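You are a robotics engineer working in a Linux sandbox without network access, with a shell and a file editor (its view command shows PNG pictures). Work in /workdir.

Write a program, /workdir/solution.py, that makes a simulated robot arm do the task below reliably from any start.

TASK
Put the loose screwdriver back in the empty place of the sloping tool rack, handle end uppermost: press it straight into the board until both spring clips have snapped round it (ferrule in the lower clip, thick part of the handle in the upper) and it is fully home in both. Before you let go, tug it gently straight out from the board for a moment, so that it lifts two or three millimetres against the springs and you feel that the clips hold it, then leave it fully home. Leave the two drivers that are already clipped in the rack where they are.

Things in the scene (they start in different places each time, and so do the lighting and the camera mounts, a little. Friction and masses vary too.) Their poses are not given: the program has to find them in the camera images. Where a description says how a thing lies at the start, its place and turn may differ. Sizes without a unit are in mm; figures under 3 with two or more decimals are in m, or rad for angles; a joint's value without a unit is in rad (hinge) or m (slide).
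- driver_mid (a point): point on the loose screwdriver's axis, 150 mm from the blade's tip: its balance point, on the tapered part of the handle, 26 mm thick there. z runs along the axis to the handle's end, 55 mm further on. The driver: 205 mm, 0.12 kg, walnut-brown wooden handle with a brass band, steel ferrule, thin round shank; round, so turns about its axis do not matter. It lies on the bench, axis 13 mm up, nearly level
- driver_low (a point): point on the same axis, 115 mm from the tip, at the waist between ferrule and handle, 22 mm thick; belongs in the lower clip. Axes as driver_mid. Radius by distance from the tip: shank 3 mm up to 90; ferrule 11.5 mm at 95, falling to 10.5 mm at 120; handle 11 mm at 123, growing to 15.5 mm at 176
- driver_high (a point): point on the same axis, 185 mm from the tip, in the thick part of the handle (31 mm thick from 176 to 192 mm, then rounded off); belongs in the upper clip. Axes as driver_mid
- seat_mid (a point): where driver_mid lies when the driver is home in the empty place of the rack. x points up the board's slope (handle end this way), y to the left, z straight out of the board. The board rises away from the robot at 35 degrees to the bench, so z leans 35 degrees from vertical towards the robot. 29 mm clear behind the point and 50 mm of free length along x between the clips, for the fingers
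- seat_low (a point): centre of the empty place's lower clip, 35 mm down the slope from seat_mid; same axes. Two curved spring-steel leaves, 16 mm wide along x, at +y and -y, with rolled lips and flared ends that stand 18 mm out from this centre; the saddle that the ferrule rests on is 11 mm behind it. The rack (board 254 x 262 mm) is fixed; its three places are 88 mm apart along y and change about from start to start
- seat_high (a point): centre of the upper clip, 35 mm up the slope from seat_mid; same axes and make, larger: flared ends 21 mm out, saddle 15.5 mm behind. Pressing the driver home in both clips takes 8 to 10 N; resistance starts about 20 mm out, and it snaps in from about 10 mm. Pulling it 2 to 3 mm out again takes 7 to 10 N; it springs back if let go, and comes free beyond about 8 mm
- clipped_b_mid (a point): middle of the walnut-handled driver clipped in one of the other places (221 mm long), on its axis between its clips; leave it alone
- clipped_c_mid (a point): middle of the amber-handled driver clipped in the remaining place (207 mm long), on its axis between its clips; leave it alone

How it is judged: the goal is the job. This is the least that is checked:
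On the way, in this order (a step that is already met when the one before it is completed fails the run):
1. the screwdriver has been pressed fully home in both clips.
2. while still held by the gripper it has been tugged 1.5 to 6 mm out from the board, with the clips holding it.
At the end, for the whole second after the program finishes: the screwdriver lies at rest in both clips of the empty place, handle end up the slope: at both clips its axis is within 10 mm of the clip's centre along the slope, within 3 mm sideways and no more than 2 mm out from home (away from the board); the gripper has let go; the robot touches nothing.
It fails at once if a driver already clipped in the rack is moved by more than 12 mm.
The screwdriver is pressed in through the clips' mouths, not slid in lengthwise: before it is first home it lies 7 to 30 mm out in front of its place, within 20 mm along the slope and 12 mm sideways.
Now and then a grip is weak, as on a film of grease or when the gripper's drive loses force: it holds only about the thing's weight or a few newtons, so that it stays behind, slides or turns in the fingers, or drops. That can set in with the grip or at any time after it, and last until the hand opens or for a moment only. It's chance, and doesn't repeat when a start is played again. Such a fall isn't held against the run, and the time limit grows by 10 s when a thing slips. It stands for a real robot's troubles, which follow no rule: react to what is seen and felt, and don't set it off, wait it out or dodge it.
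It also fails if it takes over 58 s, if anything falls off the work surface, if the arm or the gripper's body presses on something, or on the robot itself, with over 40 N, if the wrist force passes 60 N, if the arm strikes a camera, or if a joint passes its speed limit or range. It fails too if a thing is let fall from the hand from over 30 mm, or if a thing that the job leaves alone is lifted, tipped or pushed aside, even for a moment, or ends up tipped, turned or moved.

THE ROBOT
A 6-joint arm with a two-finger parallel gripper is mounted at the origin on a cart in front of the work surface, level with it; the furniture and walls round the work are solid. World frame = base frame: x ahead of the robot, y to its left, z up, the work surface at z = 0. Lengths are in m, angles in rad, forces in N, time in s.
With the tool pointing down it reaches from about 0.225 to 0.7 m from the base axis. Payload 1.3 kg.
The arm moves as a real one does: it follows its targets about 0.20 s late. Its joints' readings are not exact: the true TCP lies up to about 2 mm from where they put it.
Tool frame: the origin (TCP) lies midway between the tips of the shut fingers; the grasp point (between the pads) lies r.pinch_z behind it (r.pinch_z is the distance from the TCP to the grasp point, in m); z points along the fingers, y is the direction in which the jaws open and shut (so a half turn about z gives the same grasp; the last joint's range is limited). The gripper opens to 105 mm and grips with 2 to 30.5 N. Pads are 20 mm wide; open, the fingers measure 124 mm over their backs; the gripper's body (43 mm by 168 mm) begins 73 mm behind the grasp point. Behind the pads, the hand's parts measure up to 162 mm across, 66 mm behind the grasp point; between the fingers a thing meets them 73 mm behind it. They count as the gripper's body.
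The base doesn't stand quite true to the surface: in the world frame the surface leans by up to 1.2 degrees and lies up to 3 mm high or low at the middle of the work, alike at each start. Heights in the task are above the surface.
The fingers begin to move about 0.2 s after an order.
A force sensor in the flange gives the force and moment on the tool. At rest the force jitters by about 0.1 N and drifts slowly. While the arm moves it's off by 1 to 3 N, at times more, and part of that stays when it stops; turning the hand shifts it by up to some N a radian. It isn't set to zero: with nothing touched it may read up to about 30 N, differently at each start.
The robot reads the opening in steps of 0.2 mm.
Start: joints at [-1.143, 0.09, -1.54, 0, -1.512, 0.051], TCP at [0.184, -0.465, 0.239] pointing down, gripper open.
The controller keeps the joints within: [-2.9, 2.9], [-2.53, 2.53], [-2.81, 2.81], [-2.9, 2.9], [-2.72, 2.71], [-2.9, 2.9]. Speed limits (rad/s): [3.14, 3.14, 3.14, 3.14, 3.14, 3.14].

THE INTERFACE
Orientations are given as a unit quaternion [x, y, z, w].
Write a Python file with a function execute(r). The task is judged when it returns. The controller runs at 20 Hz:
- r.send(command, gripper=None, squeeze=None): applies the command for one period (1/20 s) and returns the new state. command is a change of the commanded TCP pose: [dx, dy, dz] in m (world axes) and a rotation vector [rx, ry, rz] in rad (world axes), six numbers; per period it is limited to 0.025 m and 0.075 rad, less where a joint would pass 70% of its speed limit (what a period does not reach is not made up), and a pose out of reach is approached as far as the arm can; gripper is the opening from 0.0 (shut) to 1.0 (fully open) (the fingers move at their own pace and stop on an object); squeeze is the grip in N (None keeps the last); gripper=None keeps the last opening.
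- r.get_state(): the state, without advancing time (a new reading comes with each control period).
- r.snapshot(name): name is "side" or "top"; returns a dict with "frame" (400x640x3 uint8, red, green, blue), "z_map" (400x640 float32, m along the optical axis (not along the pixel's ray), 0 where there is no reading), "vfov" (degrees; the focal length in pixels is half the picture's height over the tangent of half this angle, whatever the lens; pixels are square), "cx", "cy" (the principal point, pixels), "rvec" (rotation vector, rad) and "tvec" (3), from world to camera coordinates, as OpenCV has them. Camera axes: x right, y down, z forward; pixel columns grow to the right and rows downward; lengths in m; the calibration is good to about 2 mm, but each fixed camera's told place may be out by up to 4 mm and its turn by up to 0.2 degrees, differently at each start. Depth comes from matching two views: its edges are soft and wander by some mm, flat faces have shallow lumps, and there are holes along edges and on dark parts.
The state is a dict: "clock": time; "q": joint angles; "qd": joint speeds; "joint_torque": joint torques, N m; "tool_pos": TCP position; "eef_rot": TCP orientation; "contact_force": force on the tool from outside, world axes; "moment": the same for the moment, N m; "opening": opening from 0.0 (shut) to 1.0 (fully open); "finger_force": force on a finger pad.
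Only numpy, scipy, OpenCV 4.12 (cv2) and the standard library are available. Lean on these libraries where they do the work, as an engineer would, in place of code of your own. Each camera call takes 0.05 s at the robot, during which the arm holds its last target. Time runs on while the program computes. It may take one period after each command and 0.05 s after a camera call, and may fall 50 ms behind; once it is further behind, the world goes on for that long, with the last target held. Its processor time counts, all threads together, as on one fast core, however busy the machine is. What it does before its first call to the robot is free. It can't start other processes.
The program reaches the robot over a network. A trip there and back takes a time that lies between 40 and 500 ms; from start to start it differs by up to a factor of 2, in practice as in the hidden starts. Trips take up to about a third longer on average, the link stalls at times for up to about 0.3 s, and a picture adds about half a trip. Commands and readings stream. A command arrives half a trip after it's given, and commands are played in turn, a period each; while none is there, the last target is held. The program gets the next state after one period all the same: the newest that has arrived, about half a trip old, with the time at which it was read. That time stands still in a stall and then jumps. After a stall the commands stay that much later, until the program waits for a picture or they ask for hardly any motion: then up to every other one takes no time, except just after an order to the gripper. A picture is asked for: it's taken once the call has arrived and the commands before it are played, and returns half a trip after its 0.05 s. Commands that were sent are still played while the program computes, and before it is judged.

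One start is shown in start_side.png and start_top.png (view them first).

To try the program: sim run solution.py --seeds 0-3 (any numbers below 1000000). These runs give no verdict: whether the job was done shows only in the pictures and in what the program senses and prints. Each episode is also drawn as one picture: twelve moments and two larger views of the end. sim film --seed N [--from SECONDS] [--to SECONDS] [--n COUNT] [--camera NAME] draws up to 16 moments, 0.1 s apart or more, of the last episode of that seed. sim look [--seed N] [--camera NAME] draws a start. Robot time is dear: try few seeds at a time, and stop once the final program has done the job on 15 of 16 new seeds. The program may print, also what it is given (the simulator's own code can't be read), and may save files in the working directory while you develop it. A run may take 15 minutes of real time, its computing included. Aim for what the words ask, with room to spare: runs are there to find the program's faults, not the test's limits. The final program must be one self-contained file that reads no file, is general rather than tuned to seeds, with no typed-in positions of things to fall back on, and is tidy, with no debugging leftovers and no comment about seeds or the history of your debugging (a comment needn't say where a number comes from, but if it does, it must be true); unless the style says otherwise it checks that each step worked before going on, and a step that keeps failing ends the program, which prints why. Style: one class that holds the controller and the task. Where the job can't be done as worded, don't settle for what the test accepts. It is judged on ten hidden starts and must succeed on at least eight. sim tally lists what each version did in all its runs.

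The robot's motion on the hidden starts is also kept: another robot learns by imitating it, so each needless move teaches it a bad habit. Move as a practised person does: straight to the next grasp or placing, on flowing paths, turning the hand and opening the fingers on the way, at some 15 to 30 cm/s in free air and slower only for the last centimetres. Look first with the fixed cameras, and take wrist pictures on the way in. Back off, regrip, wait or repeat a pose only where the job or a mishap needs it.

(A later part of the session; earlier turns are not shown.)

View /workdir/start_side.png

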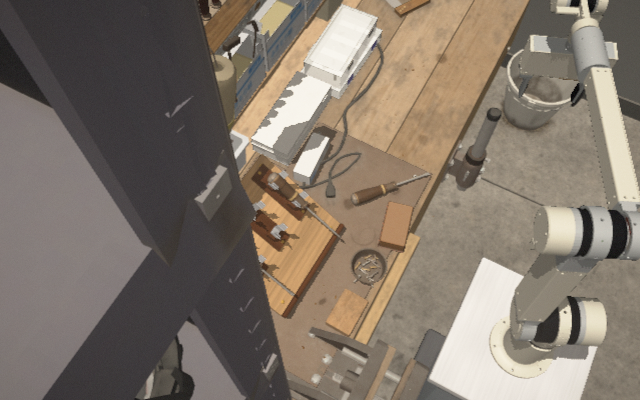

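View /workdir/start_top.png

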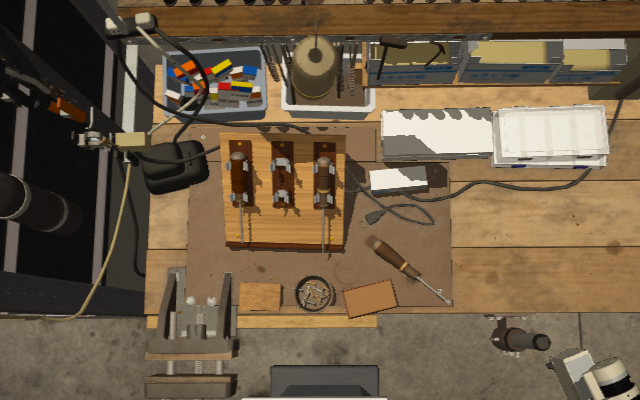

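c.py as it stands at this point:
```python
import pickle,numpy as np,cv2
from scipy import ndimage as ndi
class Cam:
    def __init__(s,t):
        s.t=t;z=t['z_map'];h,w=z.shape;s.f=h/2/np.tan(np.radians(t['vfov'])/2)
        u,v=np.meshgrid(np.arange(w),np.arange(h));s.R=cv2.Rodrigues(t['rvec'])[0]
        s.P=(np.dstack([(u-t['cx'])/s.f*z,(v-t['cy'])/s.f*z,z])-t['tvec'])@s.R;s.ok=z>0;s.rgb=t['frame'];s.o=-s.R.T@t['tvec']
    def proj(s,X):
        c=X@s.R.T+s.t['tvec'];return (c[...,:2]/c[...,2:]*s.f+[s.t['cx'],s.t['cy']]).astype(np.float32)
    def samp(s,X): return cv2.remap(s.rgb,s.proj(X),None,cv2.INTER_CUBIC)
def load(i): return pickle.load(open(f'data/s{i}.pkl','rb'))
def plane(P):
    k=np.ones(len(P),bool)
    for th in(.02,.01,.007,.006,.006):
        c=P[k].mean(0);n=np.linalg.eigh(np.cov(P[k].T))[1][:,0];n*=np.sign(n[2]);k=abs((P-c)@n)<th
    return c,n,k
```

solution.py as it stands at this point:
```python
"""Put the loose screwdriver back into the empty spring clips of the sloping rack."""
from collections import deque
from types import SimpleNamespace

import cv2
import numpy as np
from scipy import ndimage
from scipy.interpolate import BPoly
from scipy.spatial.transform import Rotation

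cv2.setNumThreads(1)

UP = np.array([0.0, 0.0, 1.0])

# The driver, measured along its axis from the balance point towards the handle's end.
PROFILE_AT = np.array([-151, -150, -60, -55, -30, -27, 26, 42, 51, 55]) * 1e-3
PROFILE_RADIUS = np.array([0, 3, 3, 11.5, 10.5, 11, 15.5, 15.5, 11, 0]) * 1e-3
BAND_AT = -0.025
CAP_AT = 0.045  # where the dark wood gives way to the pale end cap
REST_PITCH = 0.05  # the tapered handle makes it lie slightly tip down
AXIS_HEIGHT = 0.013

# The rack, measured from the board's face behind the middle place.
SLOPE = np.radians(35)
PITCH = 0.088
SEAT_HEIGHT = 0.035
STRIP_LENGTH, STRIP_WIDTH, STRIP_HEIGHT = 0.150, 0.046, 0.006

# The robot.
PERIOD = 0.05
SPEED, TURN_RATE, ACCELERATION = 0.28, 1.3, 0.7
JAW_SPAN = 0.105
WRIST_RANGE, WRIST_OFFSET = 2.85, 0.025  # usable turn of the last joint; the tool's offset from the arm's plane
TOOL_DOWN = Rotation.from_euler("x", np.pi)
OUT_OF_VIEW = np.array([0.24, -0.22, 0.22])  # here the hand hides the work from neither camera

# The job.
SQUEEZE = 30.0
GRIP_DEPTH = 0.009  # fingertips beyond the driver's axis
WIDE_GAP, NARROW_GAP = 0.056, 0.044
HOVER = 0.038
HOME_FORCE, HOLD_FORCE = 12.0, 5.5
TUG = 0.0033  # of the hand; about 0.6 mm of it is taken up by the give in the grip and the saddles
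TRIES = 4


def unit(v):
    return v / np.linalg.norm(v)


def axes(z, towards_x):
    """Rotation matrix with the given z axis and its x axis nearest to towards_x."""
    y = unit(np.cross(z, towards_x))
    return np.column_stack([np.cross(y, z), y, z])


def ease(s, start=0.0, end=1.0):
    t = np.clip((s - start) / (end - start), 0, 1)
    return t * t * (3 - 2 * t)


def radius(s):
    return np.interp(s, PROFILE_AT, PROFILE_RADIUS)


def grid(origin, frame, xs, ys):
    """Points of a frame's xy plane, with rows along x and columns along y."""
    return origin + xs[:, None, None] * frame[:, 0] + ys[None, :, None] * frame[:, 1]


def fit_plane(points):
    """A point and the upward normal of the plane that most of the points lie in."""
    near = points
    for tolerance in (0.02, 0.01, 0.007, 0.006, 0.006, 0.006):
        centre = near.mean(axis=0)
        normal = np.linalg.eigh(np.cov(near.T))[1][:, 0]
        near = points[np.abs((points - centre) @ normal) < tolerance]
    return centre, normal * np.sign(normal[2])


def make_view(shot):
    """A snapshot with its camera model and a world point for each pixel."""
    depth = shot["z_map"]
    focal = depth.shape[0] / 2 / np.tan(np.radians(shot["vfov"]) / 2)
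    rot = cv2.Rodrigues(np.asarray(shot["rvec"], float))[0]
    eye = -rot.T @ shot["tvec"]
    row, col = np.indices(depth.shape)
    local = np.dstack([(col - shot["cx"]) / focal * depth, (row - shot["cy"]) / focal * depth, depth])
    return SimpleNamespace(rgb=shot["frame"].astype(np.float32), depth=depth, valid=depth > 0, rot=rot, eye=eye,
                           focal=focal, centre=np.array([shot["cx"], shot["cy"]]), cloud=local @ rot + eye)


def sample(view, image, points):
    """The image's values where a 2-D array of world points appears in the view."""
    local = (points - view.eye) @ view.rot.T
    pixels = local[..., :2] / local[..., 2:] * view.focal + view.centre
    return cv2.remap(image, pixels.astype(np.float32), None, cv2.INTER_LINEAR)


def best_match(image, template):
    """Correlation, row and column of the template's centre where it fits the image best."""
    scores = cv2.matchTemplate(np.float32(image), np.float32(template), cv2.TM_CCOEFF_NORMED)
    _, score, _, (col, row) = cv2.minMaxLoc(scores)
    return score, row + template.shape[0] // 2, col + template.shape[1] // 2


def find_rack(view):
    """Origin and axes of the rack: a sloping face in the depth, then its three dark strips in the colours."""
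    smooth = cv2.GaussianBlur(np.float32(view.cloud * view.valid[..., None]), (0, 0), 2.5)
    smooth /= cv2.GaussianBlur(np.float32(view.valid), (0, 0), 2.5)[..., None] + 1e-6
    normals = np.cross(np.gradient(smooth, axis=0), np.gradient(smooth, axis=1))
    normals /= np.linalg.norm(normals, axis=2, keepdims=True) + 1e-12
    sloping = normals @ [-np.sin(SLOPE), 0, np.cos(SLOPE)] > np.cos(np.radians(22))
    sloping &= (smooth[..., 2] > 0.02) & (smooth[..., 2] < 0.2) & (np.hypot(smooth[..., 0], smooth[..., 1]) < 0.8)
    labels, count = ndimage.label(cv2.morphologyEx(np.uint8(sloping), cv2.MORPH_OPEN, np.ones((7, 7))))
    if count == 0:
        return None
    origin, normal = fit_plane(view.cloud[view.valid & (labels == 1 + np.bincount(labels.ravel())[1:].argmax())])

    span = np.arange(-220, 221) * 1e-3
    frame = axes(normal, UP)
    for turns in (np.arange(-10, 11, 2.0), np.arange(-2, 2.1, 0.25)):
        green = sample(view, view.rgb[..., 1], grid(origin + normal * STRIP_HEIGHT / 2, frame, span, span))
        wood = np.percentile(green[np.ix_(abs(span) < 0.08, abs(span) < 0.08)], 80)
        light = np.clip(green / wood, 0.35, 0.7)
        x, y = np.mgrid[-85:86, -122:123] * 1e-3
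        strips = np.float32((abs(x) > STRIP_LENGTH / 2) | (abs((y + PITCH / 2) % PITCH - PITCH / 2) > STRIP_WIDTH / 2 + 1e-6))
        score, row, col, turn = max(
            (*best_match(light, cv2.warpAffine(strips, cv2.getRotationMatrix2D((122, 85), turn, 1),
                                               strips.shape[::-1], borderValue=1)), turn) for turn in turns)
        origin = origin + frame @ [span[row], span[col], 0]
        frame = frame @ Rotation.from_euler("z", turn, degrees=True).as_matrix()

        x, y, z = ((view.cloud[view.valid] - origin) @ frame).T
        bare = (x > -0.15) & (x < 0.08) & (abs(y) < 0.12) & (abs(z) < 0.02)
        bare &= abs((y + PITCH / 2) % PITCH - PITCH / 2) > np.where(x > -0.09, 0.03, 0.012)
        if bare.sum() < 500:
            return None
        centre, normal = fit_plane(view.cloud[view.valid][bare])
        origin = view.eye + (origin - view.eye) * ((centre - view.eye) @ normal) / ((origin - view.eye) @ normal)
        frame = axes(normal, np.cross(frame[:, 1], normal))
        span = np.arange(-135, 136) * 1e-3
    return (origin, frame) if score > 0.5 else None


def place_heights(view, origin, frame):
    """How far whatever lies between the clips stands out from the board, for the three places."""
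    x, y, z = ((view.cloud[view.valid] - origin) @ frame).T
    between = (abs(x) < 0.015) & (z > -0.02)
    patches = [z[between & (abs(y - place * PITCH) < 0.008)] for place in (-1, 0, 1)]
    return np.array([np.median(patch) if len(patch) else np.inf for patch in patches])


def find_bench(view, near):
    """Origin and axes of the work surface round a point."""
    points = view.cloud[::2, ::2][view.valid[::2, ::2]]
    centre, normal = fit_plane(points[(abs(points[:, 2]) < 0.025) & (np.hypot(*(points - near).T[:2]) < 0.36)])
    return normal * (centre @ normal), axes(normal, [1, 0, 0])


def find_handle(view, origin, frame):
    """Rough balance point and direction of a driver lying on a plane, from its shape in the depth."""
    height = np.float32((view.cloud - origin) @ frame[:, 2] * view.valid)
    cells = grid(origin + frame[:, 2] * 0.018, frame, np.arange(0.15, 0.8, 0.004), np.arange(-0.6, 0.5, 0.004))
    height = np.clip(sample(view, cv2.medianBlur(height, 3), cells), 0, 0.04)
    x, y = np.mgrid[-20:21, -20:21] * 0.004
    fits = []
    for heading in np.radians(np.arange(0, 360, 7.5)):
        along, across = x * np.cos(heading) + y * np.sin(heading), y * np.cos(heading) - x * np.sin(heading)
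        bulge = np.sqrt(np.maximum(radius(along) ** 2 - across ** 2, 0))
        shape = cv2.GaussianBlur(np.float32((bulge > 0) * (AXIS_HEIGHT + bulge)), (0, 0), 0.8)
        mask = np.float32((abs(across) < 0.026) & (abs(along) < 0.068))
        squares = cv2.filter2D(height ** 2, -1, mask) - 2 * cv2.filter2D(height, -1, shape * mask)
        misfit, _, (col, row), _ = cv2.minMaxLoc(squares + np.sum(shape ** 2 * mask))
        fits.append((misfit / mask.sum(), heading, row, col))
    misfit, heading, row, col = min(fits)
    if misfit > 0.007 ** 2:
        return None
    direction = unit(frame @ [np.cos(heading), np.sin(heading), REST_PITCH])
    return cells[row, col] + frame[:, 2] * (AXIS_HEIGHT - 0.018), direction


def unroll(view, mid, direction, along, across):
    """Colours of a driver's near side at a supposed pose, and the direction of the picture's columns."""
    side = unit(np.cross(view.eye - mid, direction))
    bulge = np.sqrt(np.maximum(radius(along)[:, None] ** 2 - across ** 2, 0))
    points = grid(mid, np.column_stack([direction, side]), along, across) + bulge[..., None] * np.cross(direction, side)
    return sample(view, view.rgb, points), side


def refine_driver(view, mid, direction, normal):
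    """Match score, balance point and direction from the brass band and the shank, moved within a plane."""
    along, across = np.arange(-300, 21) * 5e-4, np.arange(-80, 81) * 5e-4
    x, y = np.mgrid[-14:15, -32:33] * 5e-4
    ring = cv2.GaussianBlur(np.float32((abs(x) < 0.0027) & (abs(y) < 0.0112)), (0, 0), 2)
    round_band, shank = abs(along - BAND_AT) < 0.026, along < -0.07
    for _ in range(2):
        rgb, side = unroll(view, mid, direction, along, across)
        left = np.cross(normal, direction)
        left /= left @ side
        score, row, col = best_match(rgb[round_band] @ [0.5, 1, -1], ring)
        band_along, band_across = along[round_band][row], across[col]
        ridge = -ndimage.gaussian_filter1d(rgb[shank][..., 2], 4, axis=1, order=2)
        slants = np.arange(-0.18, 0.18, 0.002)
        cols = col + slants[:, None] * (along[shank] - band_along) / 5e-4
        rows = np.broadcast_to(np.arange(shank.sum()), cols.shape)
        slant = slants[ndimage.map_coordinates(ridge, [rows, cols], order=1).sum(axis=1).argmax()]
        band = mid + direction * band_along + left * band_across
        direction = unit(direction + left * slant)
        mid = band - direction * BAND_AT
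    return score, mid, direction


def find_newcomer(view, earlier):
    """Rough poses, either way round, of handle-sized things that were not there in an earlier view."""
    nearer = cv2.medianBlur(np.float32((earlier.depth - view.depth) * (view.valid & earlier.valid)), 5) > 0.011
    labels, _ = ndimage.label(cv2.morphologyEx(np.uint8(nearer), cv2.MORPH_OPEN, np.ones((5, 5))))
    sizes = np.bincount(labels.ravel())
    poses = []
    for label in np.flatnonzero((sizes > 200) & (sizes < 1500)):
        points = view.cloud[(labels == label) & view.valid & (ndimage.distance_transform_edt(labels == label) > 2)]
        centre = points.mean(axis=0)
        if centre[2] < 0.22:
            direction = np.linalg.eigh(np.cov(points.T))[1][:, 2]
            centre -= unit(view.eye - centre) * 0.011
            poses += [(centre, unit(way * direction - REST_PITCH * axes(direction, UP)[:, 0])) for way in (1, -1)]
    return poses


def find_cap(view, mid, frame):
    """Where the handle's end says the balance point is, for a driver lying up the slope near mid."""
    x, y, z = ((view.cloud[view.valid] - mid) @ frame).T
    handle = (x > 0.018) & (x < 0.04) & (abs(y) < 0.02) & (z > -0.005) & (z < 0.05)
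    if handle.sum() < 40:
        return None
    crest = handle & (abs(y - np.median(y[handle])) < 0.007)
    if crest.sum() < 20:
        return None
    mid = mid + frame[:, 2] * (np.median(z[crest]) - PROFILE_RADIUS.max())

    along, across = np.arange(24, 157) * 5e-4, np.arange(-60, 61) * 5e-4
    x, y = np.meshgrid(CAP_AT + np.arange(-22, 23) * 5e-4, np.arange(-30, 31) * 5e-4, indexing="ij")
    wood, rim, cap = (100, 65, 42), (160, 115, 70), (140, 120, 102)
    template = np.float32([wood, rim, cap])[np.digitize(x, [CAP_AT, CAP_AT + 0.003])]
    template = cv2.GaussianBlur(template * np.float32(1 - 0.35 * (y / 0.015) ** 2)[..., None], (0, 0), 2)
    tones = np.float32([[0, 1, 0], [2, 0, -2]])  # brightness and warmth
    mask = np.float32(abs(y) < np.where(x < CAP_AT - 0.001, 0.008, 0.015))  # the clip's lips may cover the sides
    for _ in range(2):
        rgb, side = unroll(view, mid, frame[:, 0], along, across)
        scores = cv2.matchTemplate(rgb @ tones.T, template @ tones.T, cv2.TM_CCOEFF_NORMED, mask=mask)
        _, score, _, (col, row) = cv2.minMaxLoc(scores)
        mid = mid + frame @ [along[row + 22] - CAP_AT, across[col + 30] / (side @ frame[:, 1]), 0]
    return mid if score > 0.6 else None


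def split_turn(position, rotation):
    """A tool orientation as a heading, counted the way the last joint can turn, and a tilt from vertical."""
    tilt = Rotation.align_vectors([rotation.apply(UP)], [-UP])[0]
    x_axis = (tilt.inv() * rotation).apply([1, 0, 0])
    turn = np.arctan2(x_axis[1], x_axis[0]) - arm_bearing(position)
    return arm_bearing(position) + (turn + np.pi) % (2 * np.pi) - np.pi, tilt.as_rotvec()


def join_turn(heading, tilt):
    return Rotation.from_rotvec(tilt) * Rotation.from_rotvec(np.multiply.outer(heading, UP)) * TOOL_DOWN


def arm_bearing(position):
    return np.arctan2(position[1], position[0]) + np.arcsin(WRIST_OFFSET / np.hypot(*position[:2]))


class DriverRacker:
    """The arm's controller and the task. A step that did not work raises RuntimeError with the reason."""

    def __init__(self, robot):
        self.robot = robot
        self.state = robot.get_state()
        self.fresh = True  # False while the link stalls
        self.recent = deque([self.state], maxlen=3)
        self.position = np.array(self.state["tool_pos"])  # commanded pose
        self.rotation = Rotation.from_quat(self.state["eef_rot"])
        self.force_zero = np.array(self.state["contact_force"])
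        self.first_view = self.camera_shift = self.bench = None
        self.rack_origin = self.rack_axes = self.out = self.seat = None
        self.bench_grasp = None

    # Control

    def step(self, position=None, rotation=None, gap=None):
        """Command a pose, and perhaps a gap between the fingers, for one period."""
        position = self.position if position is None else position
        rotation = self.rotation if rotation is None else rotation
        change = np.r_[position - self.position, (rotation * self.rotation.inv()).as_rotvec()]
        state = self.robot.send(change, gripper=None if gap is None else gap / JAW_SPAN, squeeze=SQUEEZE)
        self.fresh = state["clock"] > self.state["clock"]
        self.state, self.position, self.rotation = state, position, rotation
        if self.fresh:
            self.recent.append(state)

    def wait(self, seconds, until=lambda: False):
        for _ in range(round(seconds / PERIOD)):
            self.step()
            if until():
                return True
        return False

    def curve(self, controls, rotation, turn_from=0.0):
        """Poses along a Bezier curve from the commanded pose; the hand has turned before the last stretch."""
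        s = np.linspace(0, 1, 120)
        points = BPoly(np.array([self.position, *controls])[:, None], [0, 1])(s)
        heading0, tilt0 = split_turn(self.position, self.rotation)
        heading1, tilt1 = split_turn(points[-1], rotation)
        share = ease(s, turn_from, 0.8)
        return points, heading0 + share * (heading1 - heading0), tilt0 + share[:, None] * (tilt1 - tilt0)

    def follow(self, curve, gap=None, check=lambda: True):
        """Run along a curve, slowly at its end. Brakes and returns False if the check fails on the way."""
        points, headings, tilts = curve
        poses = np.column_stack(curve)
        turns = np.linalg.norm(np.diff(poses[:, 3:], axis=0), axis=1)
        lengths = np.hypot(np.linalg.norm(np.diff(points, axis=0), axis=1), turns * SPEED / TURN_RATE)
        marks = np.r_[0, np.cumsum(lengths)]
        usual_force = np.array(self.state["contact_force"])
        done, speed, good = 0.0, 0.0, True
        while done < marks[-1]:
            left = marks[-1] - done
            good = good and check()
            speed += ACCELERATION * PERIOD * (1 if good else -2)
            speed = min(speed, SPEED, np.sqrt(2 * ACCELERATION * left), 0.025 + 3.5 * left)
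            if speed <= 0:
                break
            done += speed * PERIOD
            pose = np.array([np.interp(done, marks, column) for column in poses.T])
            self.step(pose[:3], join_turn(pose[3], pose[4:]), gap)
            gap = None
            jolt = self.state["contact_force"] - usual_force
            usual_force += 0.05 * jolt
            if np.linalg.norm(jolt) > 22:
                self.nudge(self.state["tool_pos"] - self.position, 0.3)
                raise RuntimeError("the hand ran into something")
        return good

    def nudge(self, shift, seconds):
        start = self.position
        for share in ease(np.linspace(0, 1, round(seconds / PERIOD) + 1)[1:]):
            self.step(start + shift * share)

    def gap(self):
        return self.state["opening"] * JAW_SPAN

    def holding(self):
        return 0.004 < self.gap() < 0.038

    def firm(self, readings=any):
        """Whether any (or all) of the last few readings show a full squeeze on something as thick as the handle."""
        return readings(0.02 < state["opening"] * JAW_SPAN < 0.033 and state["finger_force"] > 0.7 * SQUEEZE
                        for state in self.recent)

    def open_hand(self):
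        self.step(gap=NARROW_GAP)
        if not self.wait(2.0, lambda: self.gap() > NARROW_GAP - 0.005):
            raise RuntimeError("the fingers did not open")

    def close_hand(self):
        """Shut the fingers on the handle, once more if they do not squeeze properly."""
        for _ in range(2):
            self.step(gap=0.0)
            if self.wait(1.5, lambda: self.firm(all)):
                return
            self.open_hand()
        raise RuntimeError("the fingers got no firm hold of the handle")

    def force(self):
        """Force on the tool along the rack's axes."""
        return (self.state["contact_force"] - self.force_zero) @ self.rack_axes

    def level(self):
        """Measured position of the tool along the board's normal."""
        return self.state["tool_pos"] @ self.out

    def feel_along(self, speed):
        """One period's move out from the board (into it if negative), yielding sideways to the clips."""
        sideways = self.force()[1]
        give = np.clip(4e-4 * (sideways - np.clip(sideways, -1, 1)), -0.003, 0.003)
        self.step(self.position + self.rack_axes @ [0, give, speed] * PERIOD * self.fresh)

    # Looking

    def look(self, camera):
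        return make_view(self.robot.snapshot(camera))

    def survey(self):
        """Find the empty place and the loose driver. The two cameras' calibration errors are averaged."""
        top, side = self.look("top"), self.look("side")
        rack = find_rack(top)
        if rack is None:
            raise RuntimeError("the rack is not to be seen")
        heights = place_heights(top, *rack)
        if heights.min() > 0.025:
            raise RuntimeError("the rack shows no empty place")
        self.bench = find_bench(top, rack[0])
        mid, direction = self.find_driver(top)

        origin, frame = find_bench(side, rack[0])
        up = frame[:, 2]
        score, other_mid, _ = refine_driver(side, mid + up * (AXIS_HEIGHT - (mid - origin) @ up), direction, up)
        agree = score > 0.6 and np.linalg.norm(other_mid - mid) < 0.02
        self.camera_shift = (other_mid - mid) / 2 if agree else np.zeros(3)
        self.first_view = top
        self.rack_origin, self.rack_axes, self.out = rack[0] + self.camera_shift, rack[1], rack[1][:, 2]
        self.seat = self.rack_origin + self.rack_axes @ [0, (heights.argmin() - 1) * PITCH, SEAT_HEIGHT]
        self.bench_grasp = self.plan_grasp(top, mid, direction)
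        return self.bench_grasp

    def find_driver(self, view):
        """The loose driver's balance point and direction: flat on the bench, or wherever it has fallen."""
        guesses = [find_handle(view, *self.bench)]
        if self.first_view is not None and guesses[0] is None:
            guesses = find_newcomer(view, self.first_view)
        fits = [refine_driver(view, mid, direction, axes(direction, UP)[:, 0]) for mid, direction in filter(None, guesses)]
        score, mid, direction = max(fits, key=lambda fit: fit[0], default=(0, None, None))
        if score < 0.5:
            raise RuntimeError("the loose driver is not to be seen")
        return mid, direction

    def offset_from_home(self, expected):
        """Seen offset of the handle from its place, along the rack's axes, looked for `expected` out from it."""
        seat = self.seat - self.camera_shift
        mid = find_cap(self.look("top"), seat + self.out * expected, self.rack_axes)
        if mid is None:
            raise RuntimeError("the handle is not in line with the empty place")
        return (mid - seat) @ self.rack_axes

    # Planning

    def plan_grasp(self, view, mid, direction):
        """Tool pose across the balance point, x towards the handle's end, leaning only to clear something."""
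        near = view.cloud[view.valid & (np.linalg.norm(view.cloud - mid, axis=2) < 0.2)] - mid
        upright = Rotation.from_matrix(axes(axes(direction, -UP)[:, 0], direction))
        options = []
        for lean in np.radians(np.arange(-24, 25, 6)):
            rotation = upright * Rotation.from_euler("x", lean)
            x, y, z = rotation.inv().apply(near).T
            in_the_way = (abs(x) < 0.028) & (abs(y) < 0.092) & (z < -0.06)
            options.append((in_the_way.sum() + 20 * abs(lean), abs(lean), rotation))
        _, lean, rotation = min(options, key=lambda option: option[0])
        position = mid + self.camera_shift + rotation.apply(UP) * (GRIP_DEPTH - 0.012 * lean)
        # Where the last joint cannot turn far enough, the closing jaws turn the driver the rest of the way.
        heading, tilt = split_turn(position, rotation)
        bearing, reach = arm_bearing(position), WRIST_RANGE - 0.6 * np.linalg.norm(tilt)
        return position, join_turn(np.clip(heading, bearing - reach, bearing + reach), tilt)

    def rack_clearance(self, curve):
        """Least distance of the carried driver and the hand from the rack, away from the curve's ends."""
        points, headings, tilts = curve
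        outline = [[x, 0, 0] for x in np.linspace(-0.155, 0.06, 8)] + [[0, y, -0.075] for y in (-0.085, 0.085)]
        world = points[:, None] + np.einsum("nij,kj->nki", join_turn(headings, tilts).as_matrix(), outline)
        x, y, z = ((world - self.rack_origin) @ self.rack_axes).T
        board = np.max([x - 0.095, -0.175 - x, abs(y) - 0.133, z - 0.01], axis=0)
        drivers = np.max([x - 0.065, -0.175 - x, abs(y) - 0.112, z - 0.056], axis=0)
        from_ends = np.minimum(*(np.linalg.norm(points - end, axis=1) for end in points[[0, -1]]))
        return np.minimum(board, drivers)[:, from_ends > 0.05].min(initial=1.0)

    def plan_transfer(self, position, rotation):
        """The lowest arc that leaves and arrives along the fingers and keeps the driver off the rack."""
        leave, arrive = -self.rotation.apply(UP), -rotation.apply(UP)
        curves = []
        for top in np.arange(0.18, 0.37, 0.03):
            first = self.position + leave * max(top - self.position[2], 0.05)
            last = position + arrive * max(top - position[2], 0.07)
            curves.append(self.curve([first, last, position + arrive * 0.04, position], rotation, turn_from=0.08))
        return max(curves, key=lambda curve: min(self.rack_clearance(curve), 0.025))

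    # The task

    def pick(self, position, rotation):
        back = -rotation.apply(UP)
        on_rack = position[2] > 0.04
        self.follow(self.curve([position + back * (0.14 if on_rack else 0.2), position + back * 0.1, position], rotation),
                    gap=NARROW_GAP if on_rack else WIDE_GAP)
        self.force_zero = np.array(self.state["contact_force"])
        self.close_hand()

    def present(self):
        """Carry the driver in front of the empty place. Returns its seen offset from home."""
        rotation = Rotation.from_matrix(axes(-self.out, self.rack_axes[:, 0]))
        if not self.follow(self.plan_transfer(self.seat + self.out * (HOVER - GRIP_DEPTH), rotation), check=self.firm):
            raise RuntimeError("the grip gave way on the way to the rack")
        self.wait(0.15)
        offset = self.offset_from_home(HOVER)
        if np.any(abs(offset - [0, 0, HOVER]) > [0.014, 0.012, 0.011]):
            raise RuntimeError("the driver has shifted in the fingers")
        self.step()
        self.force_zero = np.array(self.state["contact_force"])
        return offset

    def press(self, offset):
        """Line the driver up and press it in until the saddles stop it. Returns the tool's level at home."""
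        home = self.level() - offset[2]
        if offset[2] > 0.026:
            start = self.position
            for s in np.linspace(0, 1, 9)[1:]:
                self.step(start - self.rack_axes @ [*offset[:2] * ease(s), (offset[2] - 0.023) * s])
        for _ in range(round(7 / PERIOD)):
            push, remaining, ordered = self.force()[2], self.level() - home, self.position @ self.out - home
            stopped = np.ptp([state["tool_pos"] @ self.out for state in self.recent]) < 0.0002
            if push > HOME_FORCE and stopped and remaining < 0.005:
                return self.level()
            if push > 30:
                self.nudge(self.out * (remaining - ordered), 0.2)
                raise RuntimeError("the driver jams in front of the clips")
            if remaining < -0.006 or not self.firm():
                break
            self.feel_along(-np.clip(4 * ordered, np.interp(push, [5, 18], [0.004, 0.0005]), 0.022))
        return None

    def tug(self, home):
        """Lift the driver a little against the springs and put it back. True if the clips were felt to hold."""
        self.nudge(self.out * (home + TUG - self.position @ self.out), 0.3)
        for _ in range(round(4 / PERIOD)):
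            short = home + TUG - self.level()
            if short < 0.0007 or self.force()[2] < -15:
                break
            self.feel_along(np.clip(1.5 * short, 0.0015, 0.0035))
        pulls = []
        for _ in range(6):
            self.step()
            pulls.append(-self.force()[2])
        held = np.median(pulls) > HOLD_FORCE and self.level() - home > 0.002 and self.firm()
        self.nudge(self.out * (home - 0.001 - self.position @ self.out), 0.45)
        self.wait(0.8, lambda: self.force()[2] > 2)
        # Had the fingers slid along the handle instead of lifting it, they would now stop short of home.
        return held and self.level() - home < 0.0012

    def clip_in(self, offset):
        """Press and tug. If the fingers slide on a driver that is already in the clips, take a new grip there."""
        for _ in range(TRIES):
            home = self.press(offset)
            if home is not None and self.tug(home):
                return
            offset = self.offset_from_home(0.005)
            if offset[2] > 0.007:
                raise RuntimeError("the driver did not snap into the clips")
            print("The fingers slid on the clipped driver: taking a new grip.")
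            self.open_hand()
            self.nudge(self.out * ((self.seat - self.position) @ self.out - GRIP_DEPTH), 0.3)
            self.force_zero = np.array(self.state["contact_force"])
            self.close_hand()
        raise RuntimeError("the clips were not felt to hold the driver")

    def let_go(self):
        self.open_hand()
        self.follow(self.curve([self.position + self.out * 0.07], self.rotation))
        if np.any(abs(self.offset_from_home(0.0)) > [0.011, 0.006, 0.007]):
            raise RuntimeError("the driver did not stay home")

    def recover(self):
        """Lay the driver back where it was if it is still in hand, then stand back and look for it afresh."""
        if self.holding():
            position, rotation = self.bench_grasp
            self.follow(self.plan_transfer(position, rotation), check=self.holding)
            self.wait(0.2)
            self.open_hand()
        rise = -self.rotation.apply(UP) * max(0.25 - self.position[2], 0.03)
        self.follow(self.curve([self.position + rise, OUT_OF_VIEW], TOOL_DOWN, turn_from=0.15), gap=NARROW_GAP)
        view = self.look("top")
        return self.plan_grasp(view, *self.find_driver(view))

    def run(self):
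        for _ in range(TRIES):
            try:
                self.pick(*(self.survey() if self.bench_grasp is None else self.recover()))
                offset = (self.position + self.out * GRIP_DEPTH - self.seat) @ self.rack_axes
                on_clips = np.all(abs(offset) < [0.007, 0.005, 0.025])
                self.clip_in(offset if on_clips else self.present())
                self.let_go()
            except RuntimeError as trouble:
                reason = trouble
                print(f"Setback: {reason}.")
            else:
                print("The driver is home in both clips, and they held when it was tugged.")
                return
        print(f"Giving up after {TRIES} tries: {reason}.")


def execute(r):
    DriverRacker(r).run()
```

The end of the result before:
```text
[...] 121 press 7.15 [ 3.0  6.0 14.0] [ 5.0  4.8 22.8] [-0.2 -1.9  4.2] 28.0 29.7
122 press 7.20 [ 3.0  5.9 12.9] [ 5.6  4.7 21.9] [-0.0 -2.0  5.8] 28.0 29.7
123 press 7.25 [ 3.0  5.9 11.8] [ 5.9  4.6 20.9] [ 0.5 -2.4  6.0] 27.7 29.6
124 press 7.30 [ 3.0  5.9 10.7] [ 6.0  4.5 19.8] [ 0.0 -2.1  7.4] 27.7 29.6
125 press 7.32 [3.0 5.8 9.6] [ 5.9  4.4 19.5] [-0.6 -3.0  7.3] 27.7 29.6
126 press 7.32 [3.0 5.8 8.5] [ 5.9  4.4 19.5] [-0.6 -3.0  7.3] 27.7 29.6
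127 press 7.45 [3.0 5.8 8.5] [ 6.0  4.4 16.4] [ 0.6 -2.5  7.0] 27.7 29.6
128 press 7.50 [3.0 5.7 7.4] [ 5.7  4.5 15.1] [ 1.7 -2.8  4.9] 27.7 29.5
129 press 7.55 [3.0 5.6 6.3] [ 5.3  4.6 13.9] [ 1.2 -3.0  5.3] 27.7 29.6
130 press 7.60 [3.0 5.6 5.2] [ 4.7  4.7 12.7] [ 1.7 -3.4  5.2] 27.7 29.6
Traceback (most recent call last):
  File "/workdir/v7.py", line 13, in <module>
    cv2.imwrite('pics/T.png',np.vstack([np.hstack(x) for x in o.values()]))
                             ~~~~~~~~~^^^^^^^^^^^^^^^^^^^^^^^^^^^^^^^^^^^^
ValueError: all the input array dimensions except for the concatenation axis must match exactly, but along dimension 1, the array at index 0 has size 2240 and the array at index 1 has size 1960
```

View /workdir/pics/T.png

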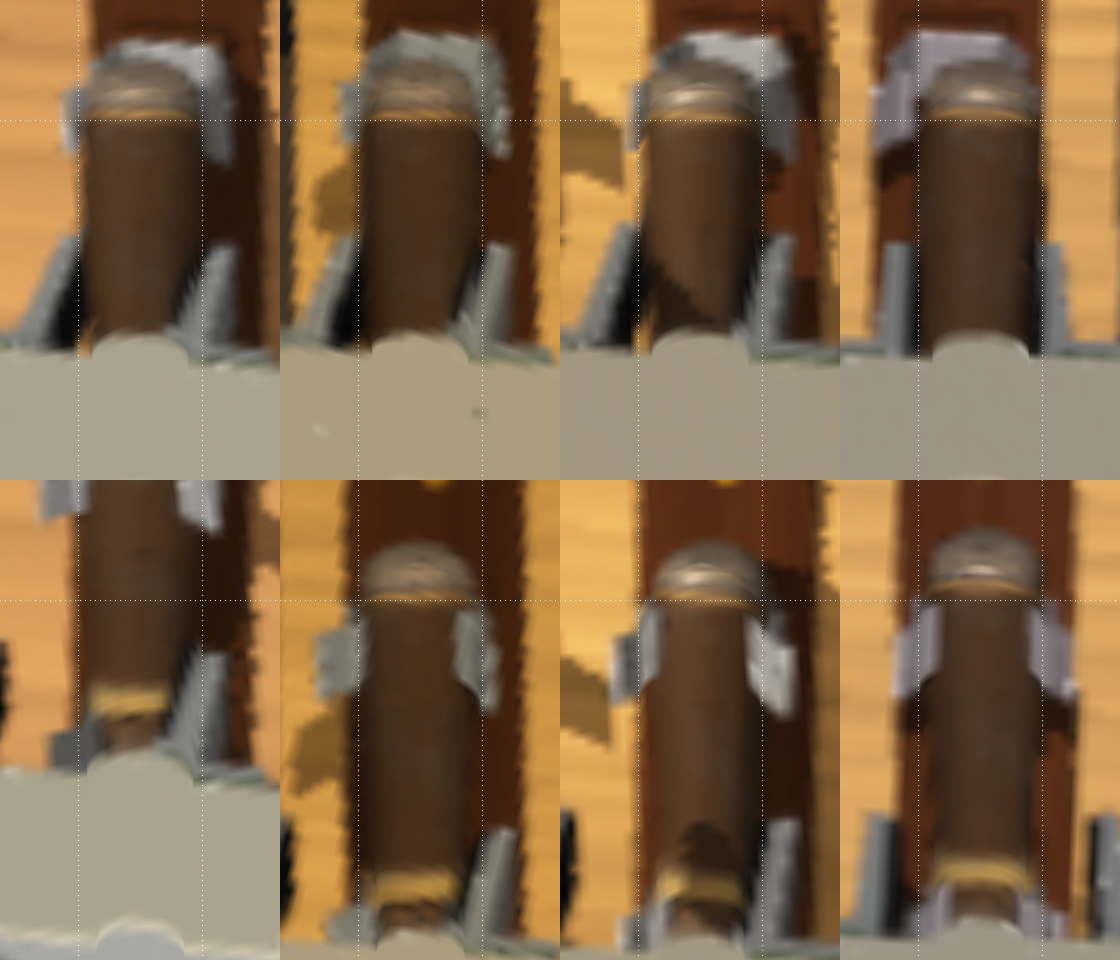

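```bash
cd /workdir; cat > ed.py <<'E'
class Ed:
    def __enter__(s): s.s=open('solution.py').read();return s.rep
    def rep(s,a,b):
        assert s.s.count(a)==1,a
        s.s=s.s.replace(a,b)
    def __exit__(s,e,*a):
        if not e: open('solution.py','w').write(s.s)
E
python3 - <<'E'
from ed import Ed
with Ed() as rep:
    rep("return mid if score > 0.6","return mid if score > 0.5")
    rep("""        return offset

""","""        # Sideways, shading makes this picture only a little better than the first survey.
        return offset * [1, 0.6, 1]

""")
import pickle
exec(open('solution.py').read())
for i in range(10):
    v=make_view(pickle.load(open(f'data/s{i}.pkl','rb'))['top'][0]);o,F=find_rack(v);s=o+F@[0,(place_heights(v,o,F).argmin()-1)*PITCH,SEAT_HEIGHT]
    print([None if (m:=find_cap(v,s+F[:,2]*e,F)) is None else ((m-s)@F*1e3).round() for e in(0,.005,HOVER)])
E
cat solution.py dev.part > dev.py; sim run dev.py --seeds 4-9 | grep -v drawn
```

```text
[array([-14.,   1., -13.]), array([-13.,   1., -11.]), None]
[array([-13.,   1., -12.]), None, None]
[array([-14.,   2., -12.]), None, None]
[array([-16.,   2.,  -9.]), array([-15.,   2.,  -7.]), None]
[None, None, None]
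[array([-16.,  -1., -11.]), array([-15.,  -1.,  -9.]), None]
[array([-13.,  -1.,  -9.]), array([-12.,  -1.,  -7.]), None]
[array([-14.,  -2.,  -8.]), array([-13.,  -2.,  -7.]), None]
[array([-15.,  -1., -10.]), array([-13.,  -2.,  -5.]), None]
[array([-14.,   2., -12.]), None, None]
seed 4: ran (19.12 s, 0.47 s of it while the program computed)
  peaks (forces smoothed over 0.04 s; joint_speed as a share of its limit): {'wrist_N': 14.97, 'joint_speed': 0.54}
  printed:
    pick t=6.1 gap 26.8 q6 -2.44 tilt 4 F [-0.2 -0.3 -0.2] at [ 540.2 -207.5   -3.0] shift [ 1.4 -2.6 -1.9]
      seen present [ 2.5 -4.1 39.0]
    press t=12.7 True end [-2.0  3.6 -0.1] F [-3.7  4.9 12.1] snap 8.1 maxFy 6.4 gap 25.3
    tug t=16.0 True lift 3.34 pull 9.6 push 15.1 back 0.23 [-2.4 -2.8  4.5]
      seen let_go [ 0.5  1.0 -0.8]
    The driver is home in both clips, and they held when it was tugged.
    data/r_4754.pkl
seed 5: ran (16.6 s, 0.46 s of it while the program computed)
  peaks (forces smoothed over 0.04 s; joint_speed as a share of its limit): {'wrist_N': 12.07, 'joint_speed': 0.55}
  printed:
    pick t=5.3 gap 26.8 q6 -2.19 tilt 4 F [-0.6 -0.6  1.6] at [ 507.3 -239.0   -0.4] shift [-0.2 -0.1  2.1]
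      seen present [ 1.0 -2.0 37.6]
    press t=11.7 True end [3.8 1.2 1.7] F [-2.7 -0.6 12.2] snap 7.1 maxFy 2.4 gap 26.8
    tug t=13.7 True lift 3.81 pull 8.4 push 13.0 back 0.61 [-2.5 -1.1  2.5]
      seen let_go [ 1.5  0.0 -2.6]
    The driver is home in both clips, and they held when it was tugged.
    data/r_4731.pkl
seed 6: ran (15.03 s, 0.44 s of it while the program computed)
  peaks (forces smoothed over 0.04 s; joint_speed as a share of its limit): {'wrist_N': 14.44, 'joint_speed': 0.26}
  printed:
    pick t=4.3 gap 27.7 q6 -0.32 tilt 3 F [-0.2  0.3  0.7] at [ 519.5 -293.4    1.1] shift [-0.1  0.8  0.4]
      seen present [-1.0 -2.0 35.3]
    press t=9.7 True end [4.7 0.8 5.0] F [-1.8 -0.6 12.0] snap 5.7 maxFy 1.8 gap 26.1
    tug t=12.0 True lift 3.25 pull 8.8 push 14.4 back 0.55 [-0.5 -0.8  2.4]
      seen let_go [4.0 0.0 2.2]
    The driver is home in both clips, and they held when it was tugged.
    data/r_7460.pkl
seed 7: ran (16.68 s, 0.45 s of it while the program computed)
  peaks (forces smoothed over 0.04 s; joint_speed as a share of its limit): {'wrist_N': 18.23, 'joint_speed': 0.3}
  printed:
    pick t=4.3 gap 27.0 q6 1.43 tilt 2 F [ 0.0 -0.4  1.3] at [ 533.7 -239.7    1.0] shift [-1.5  1.3  4.8]
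      seen present [ 0.5  0.5 37.2]
    press t=11.3 True end [ 4.4 -0.9  0.7] F [-2.8 -1.7 12.8] snap 6.6 maxFy 2.2 gap 27.0
    tug t=13.6 True lift 4.53 pull 10.2 push 17.9 back 0.74 [-1.6  0.1  3.3]
      seen let_go [ 3.5 -0.5 -0.2]
    The driver is home in both clips, and they held when it was tugged.
    data/r_7073.pkl
seed 8: ran (16.35 s, 0.47 s of it while the program computed)
  peaks (forces smoothed over 0.04 s; joint_speed as a share of its limit): {'wrist_N': 14.92, 'joint_speed': 0.23}
  printed:
    pick t=4.3 gap 28.0 q6 0.99 tilt 2 F [-0.1 -0.2  1.2] at [ 458.3 -234.2    1.9] shift [ 0.3 -3.8 -0.1]
      seen present [-7.5 -6.0 35.9]
    press t=10.4 True end [7.5 4.5 3.7] F [-3.9  6.6 12.4] snap 6.7 maxFy 6.6 gap 28.0
    tug t=13.2 True lift 3.38 pull 9.7 push 14.5 back 0.32 [-1.1  0.2  2.3]
      seen let_go [ 1.0  0.5 -0.8]
    The driver is home in both clips, and they held when it was tugged.
    data/r_4947.pkl
seed 9: ran (17.47 s, 0.39 s of it while the program computed)
  peaks (forces smoothed over 0.04 s; joint_speed as a share of its limit): {'wrist_N': 14.11, 'joint_speed': 0.52}
  printed:
    pick t=5.7 gap 27.0 q6 -2.83 tilt 4 F [-0.1 -0.4  1.3] at [ 480.2 -212.3   -3.8] shift [-2.6  0.6 -2.1]
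      seen present [ 3.5  2.0 36.2]
    press t=11.8 True end [-1.2 -1.1  4.3] F [-3.1  4.5 12.2] snap 8.3 maxFy 5.6 gap 26.8
    tug t=14.5 True lift 3.60 pull 10.6 push 13.9 back 0.39 [-1.3 -0.4  2.7]
      seen let_go [ 0.5  1.0 -0.6]
    The driver is home in both clips, and they held when it was tugged.
    data/r_4343.pkl
6 run
```

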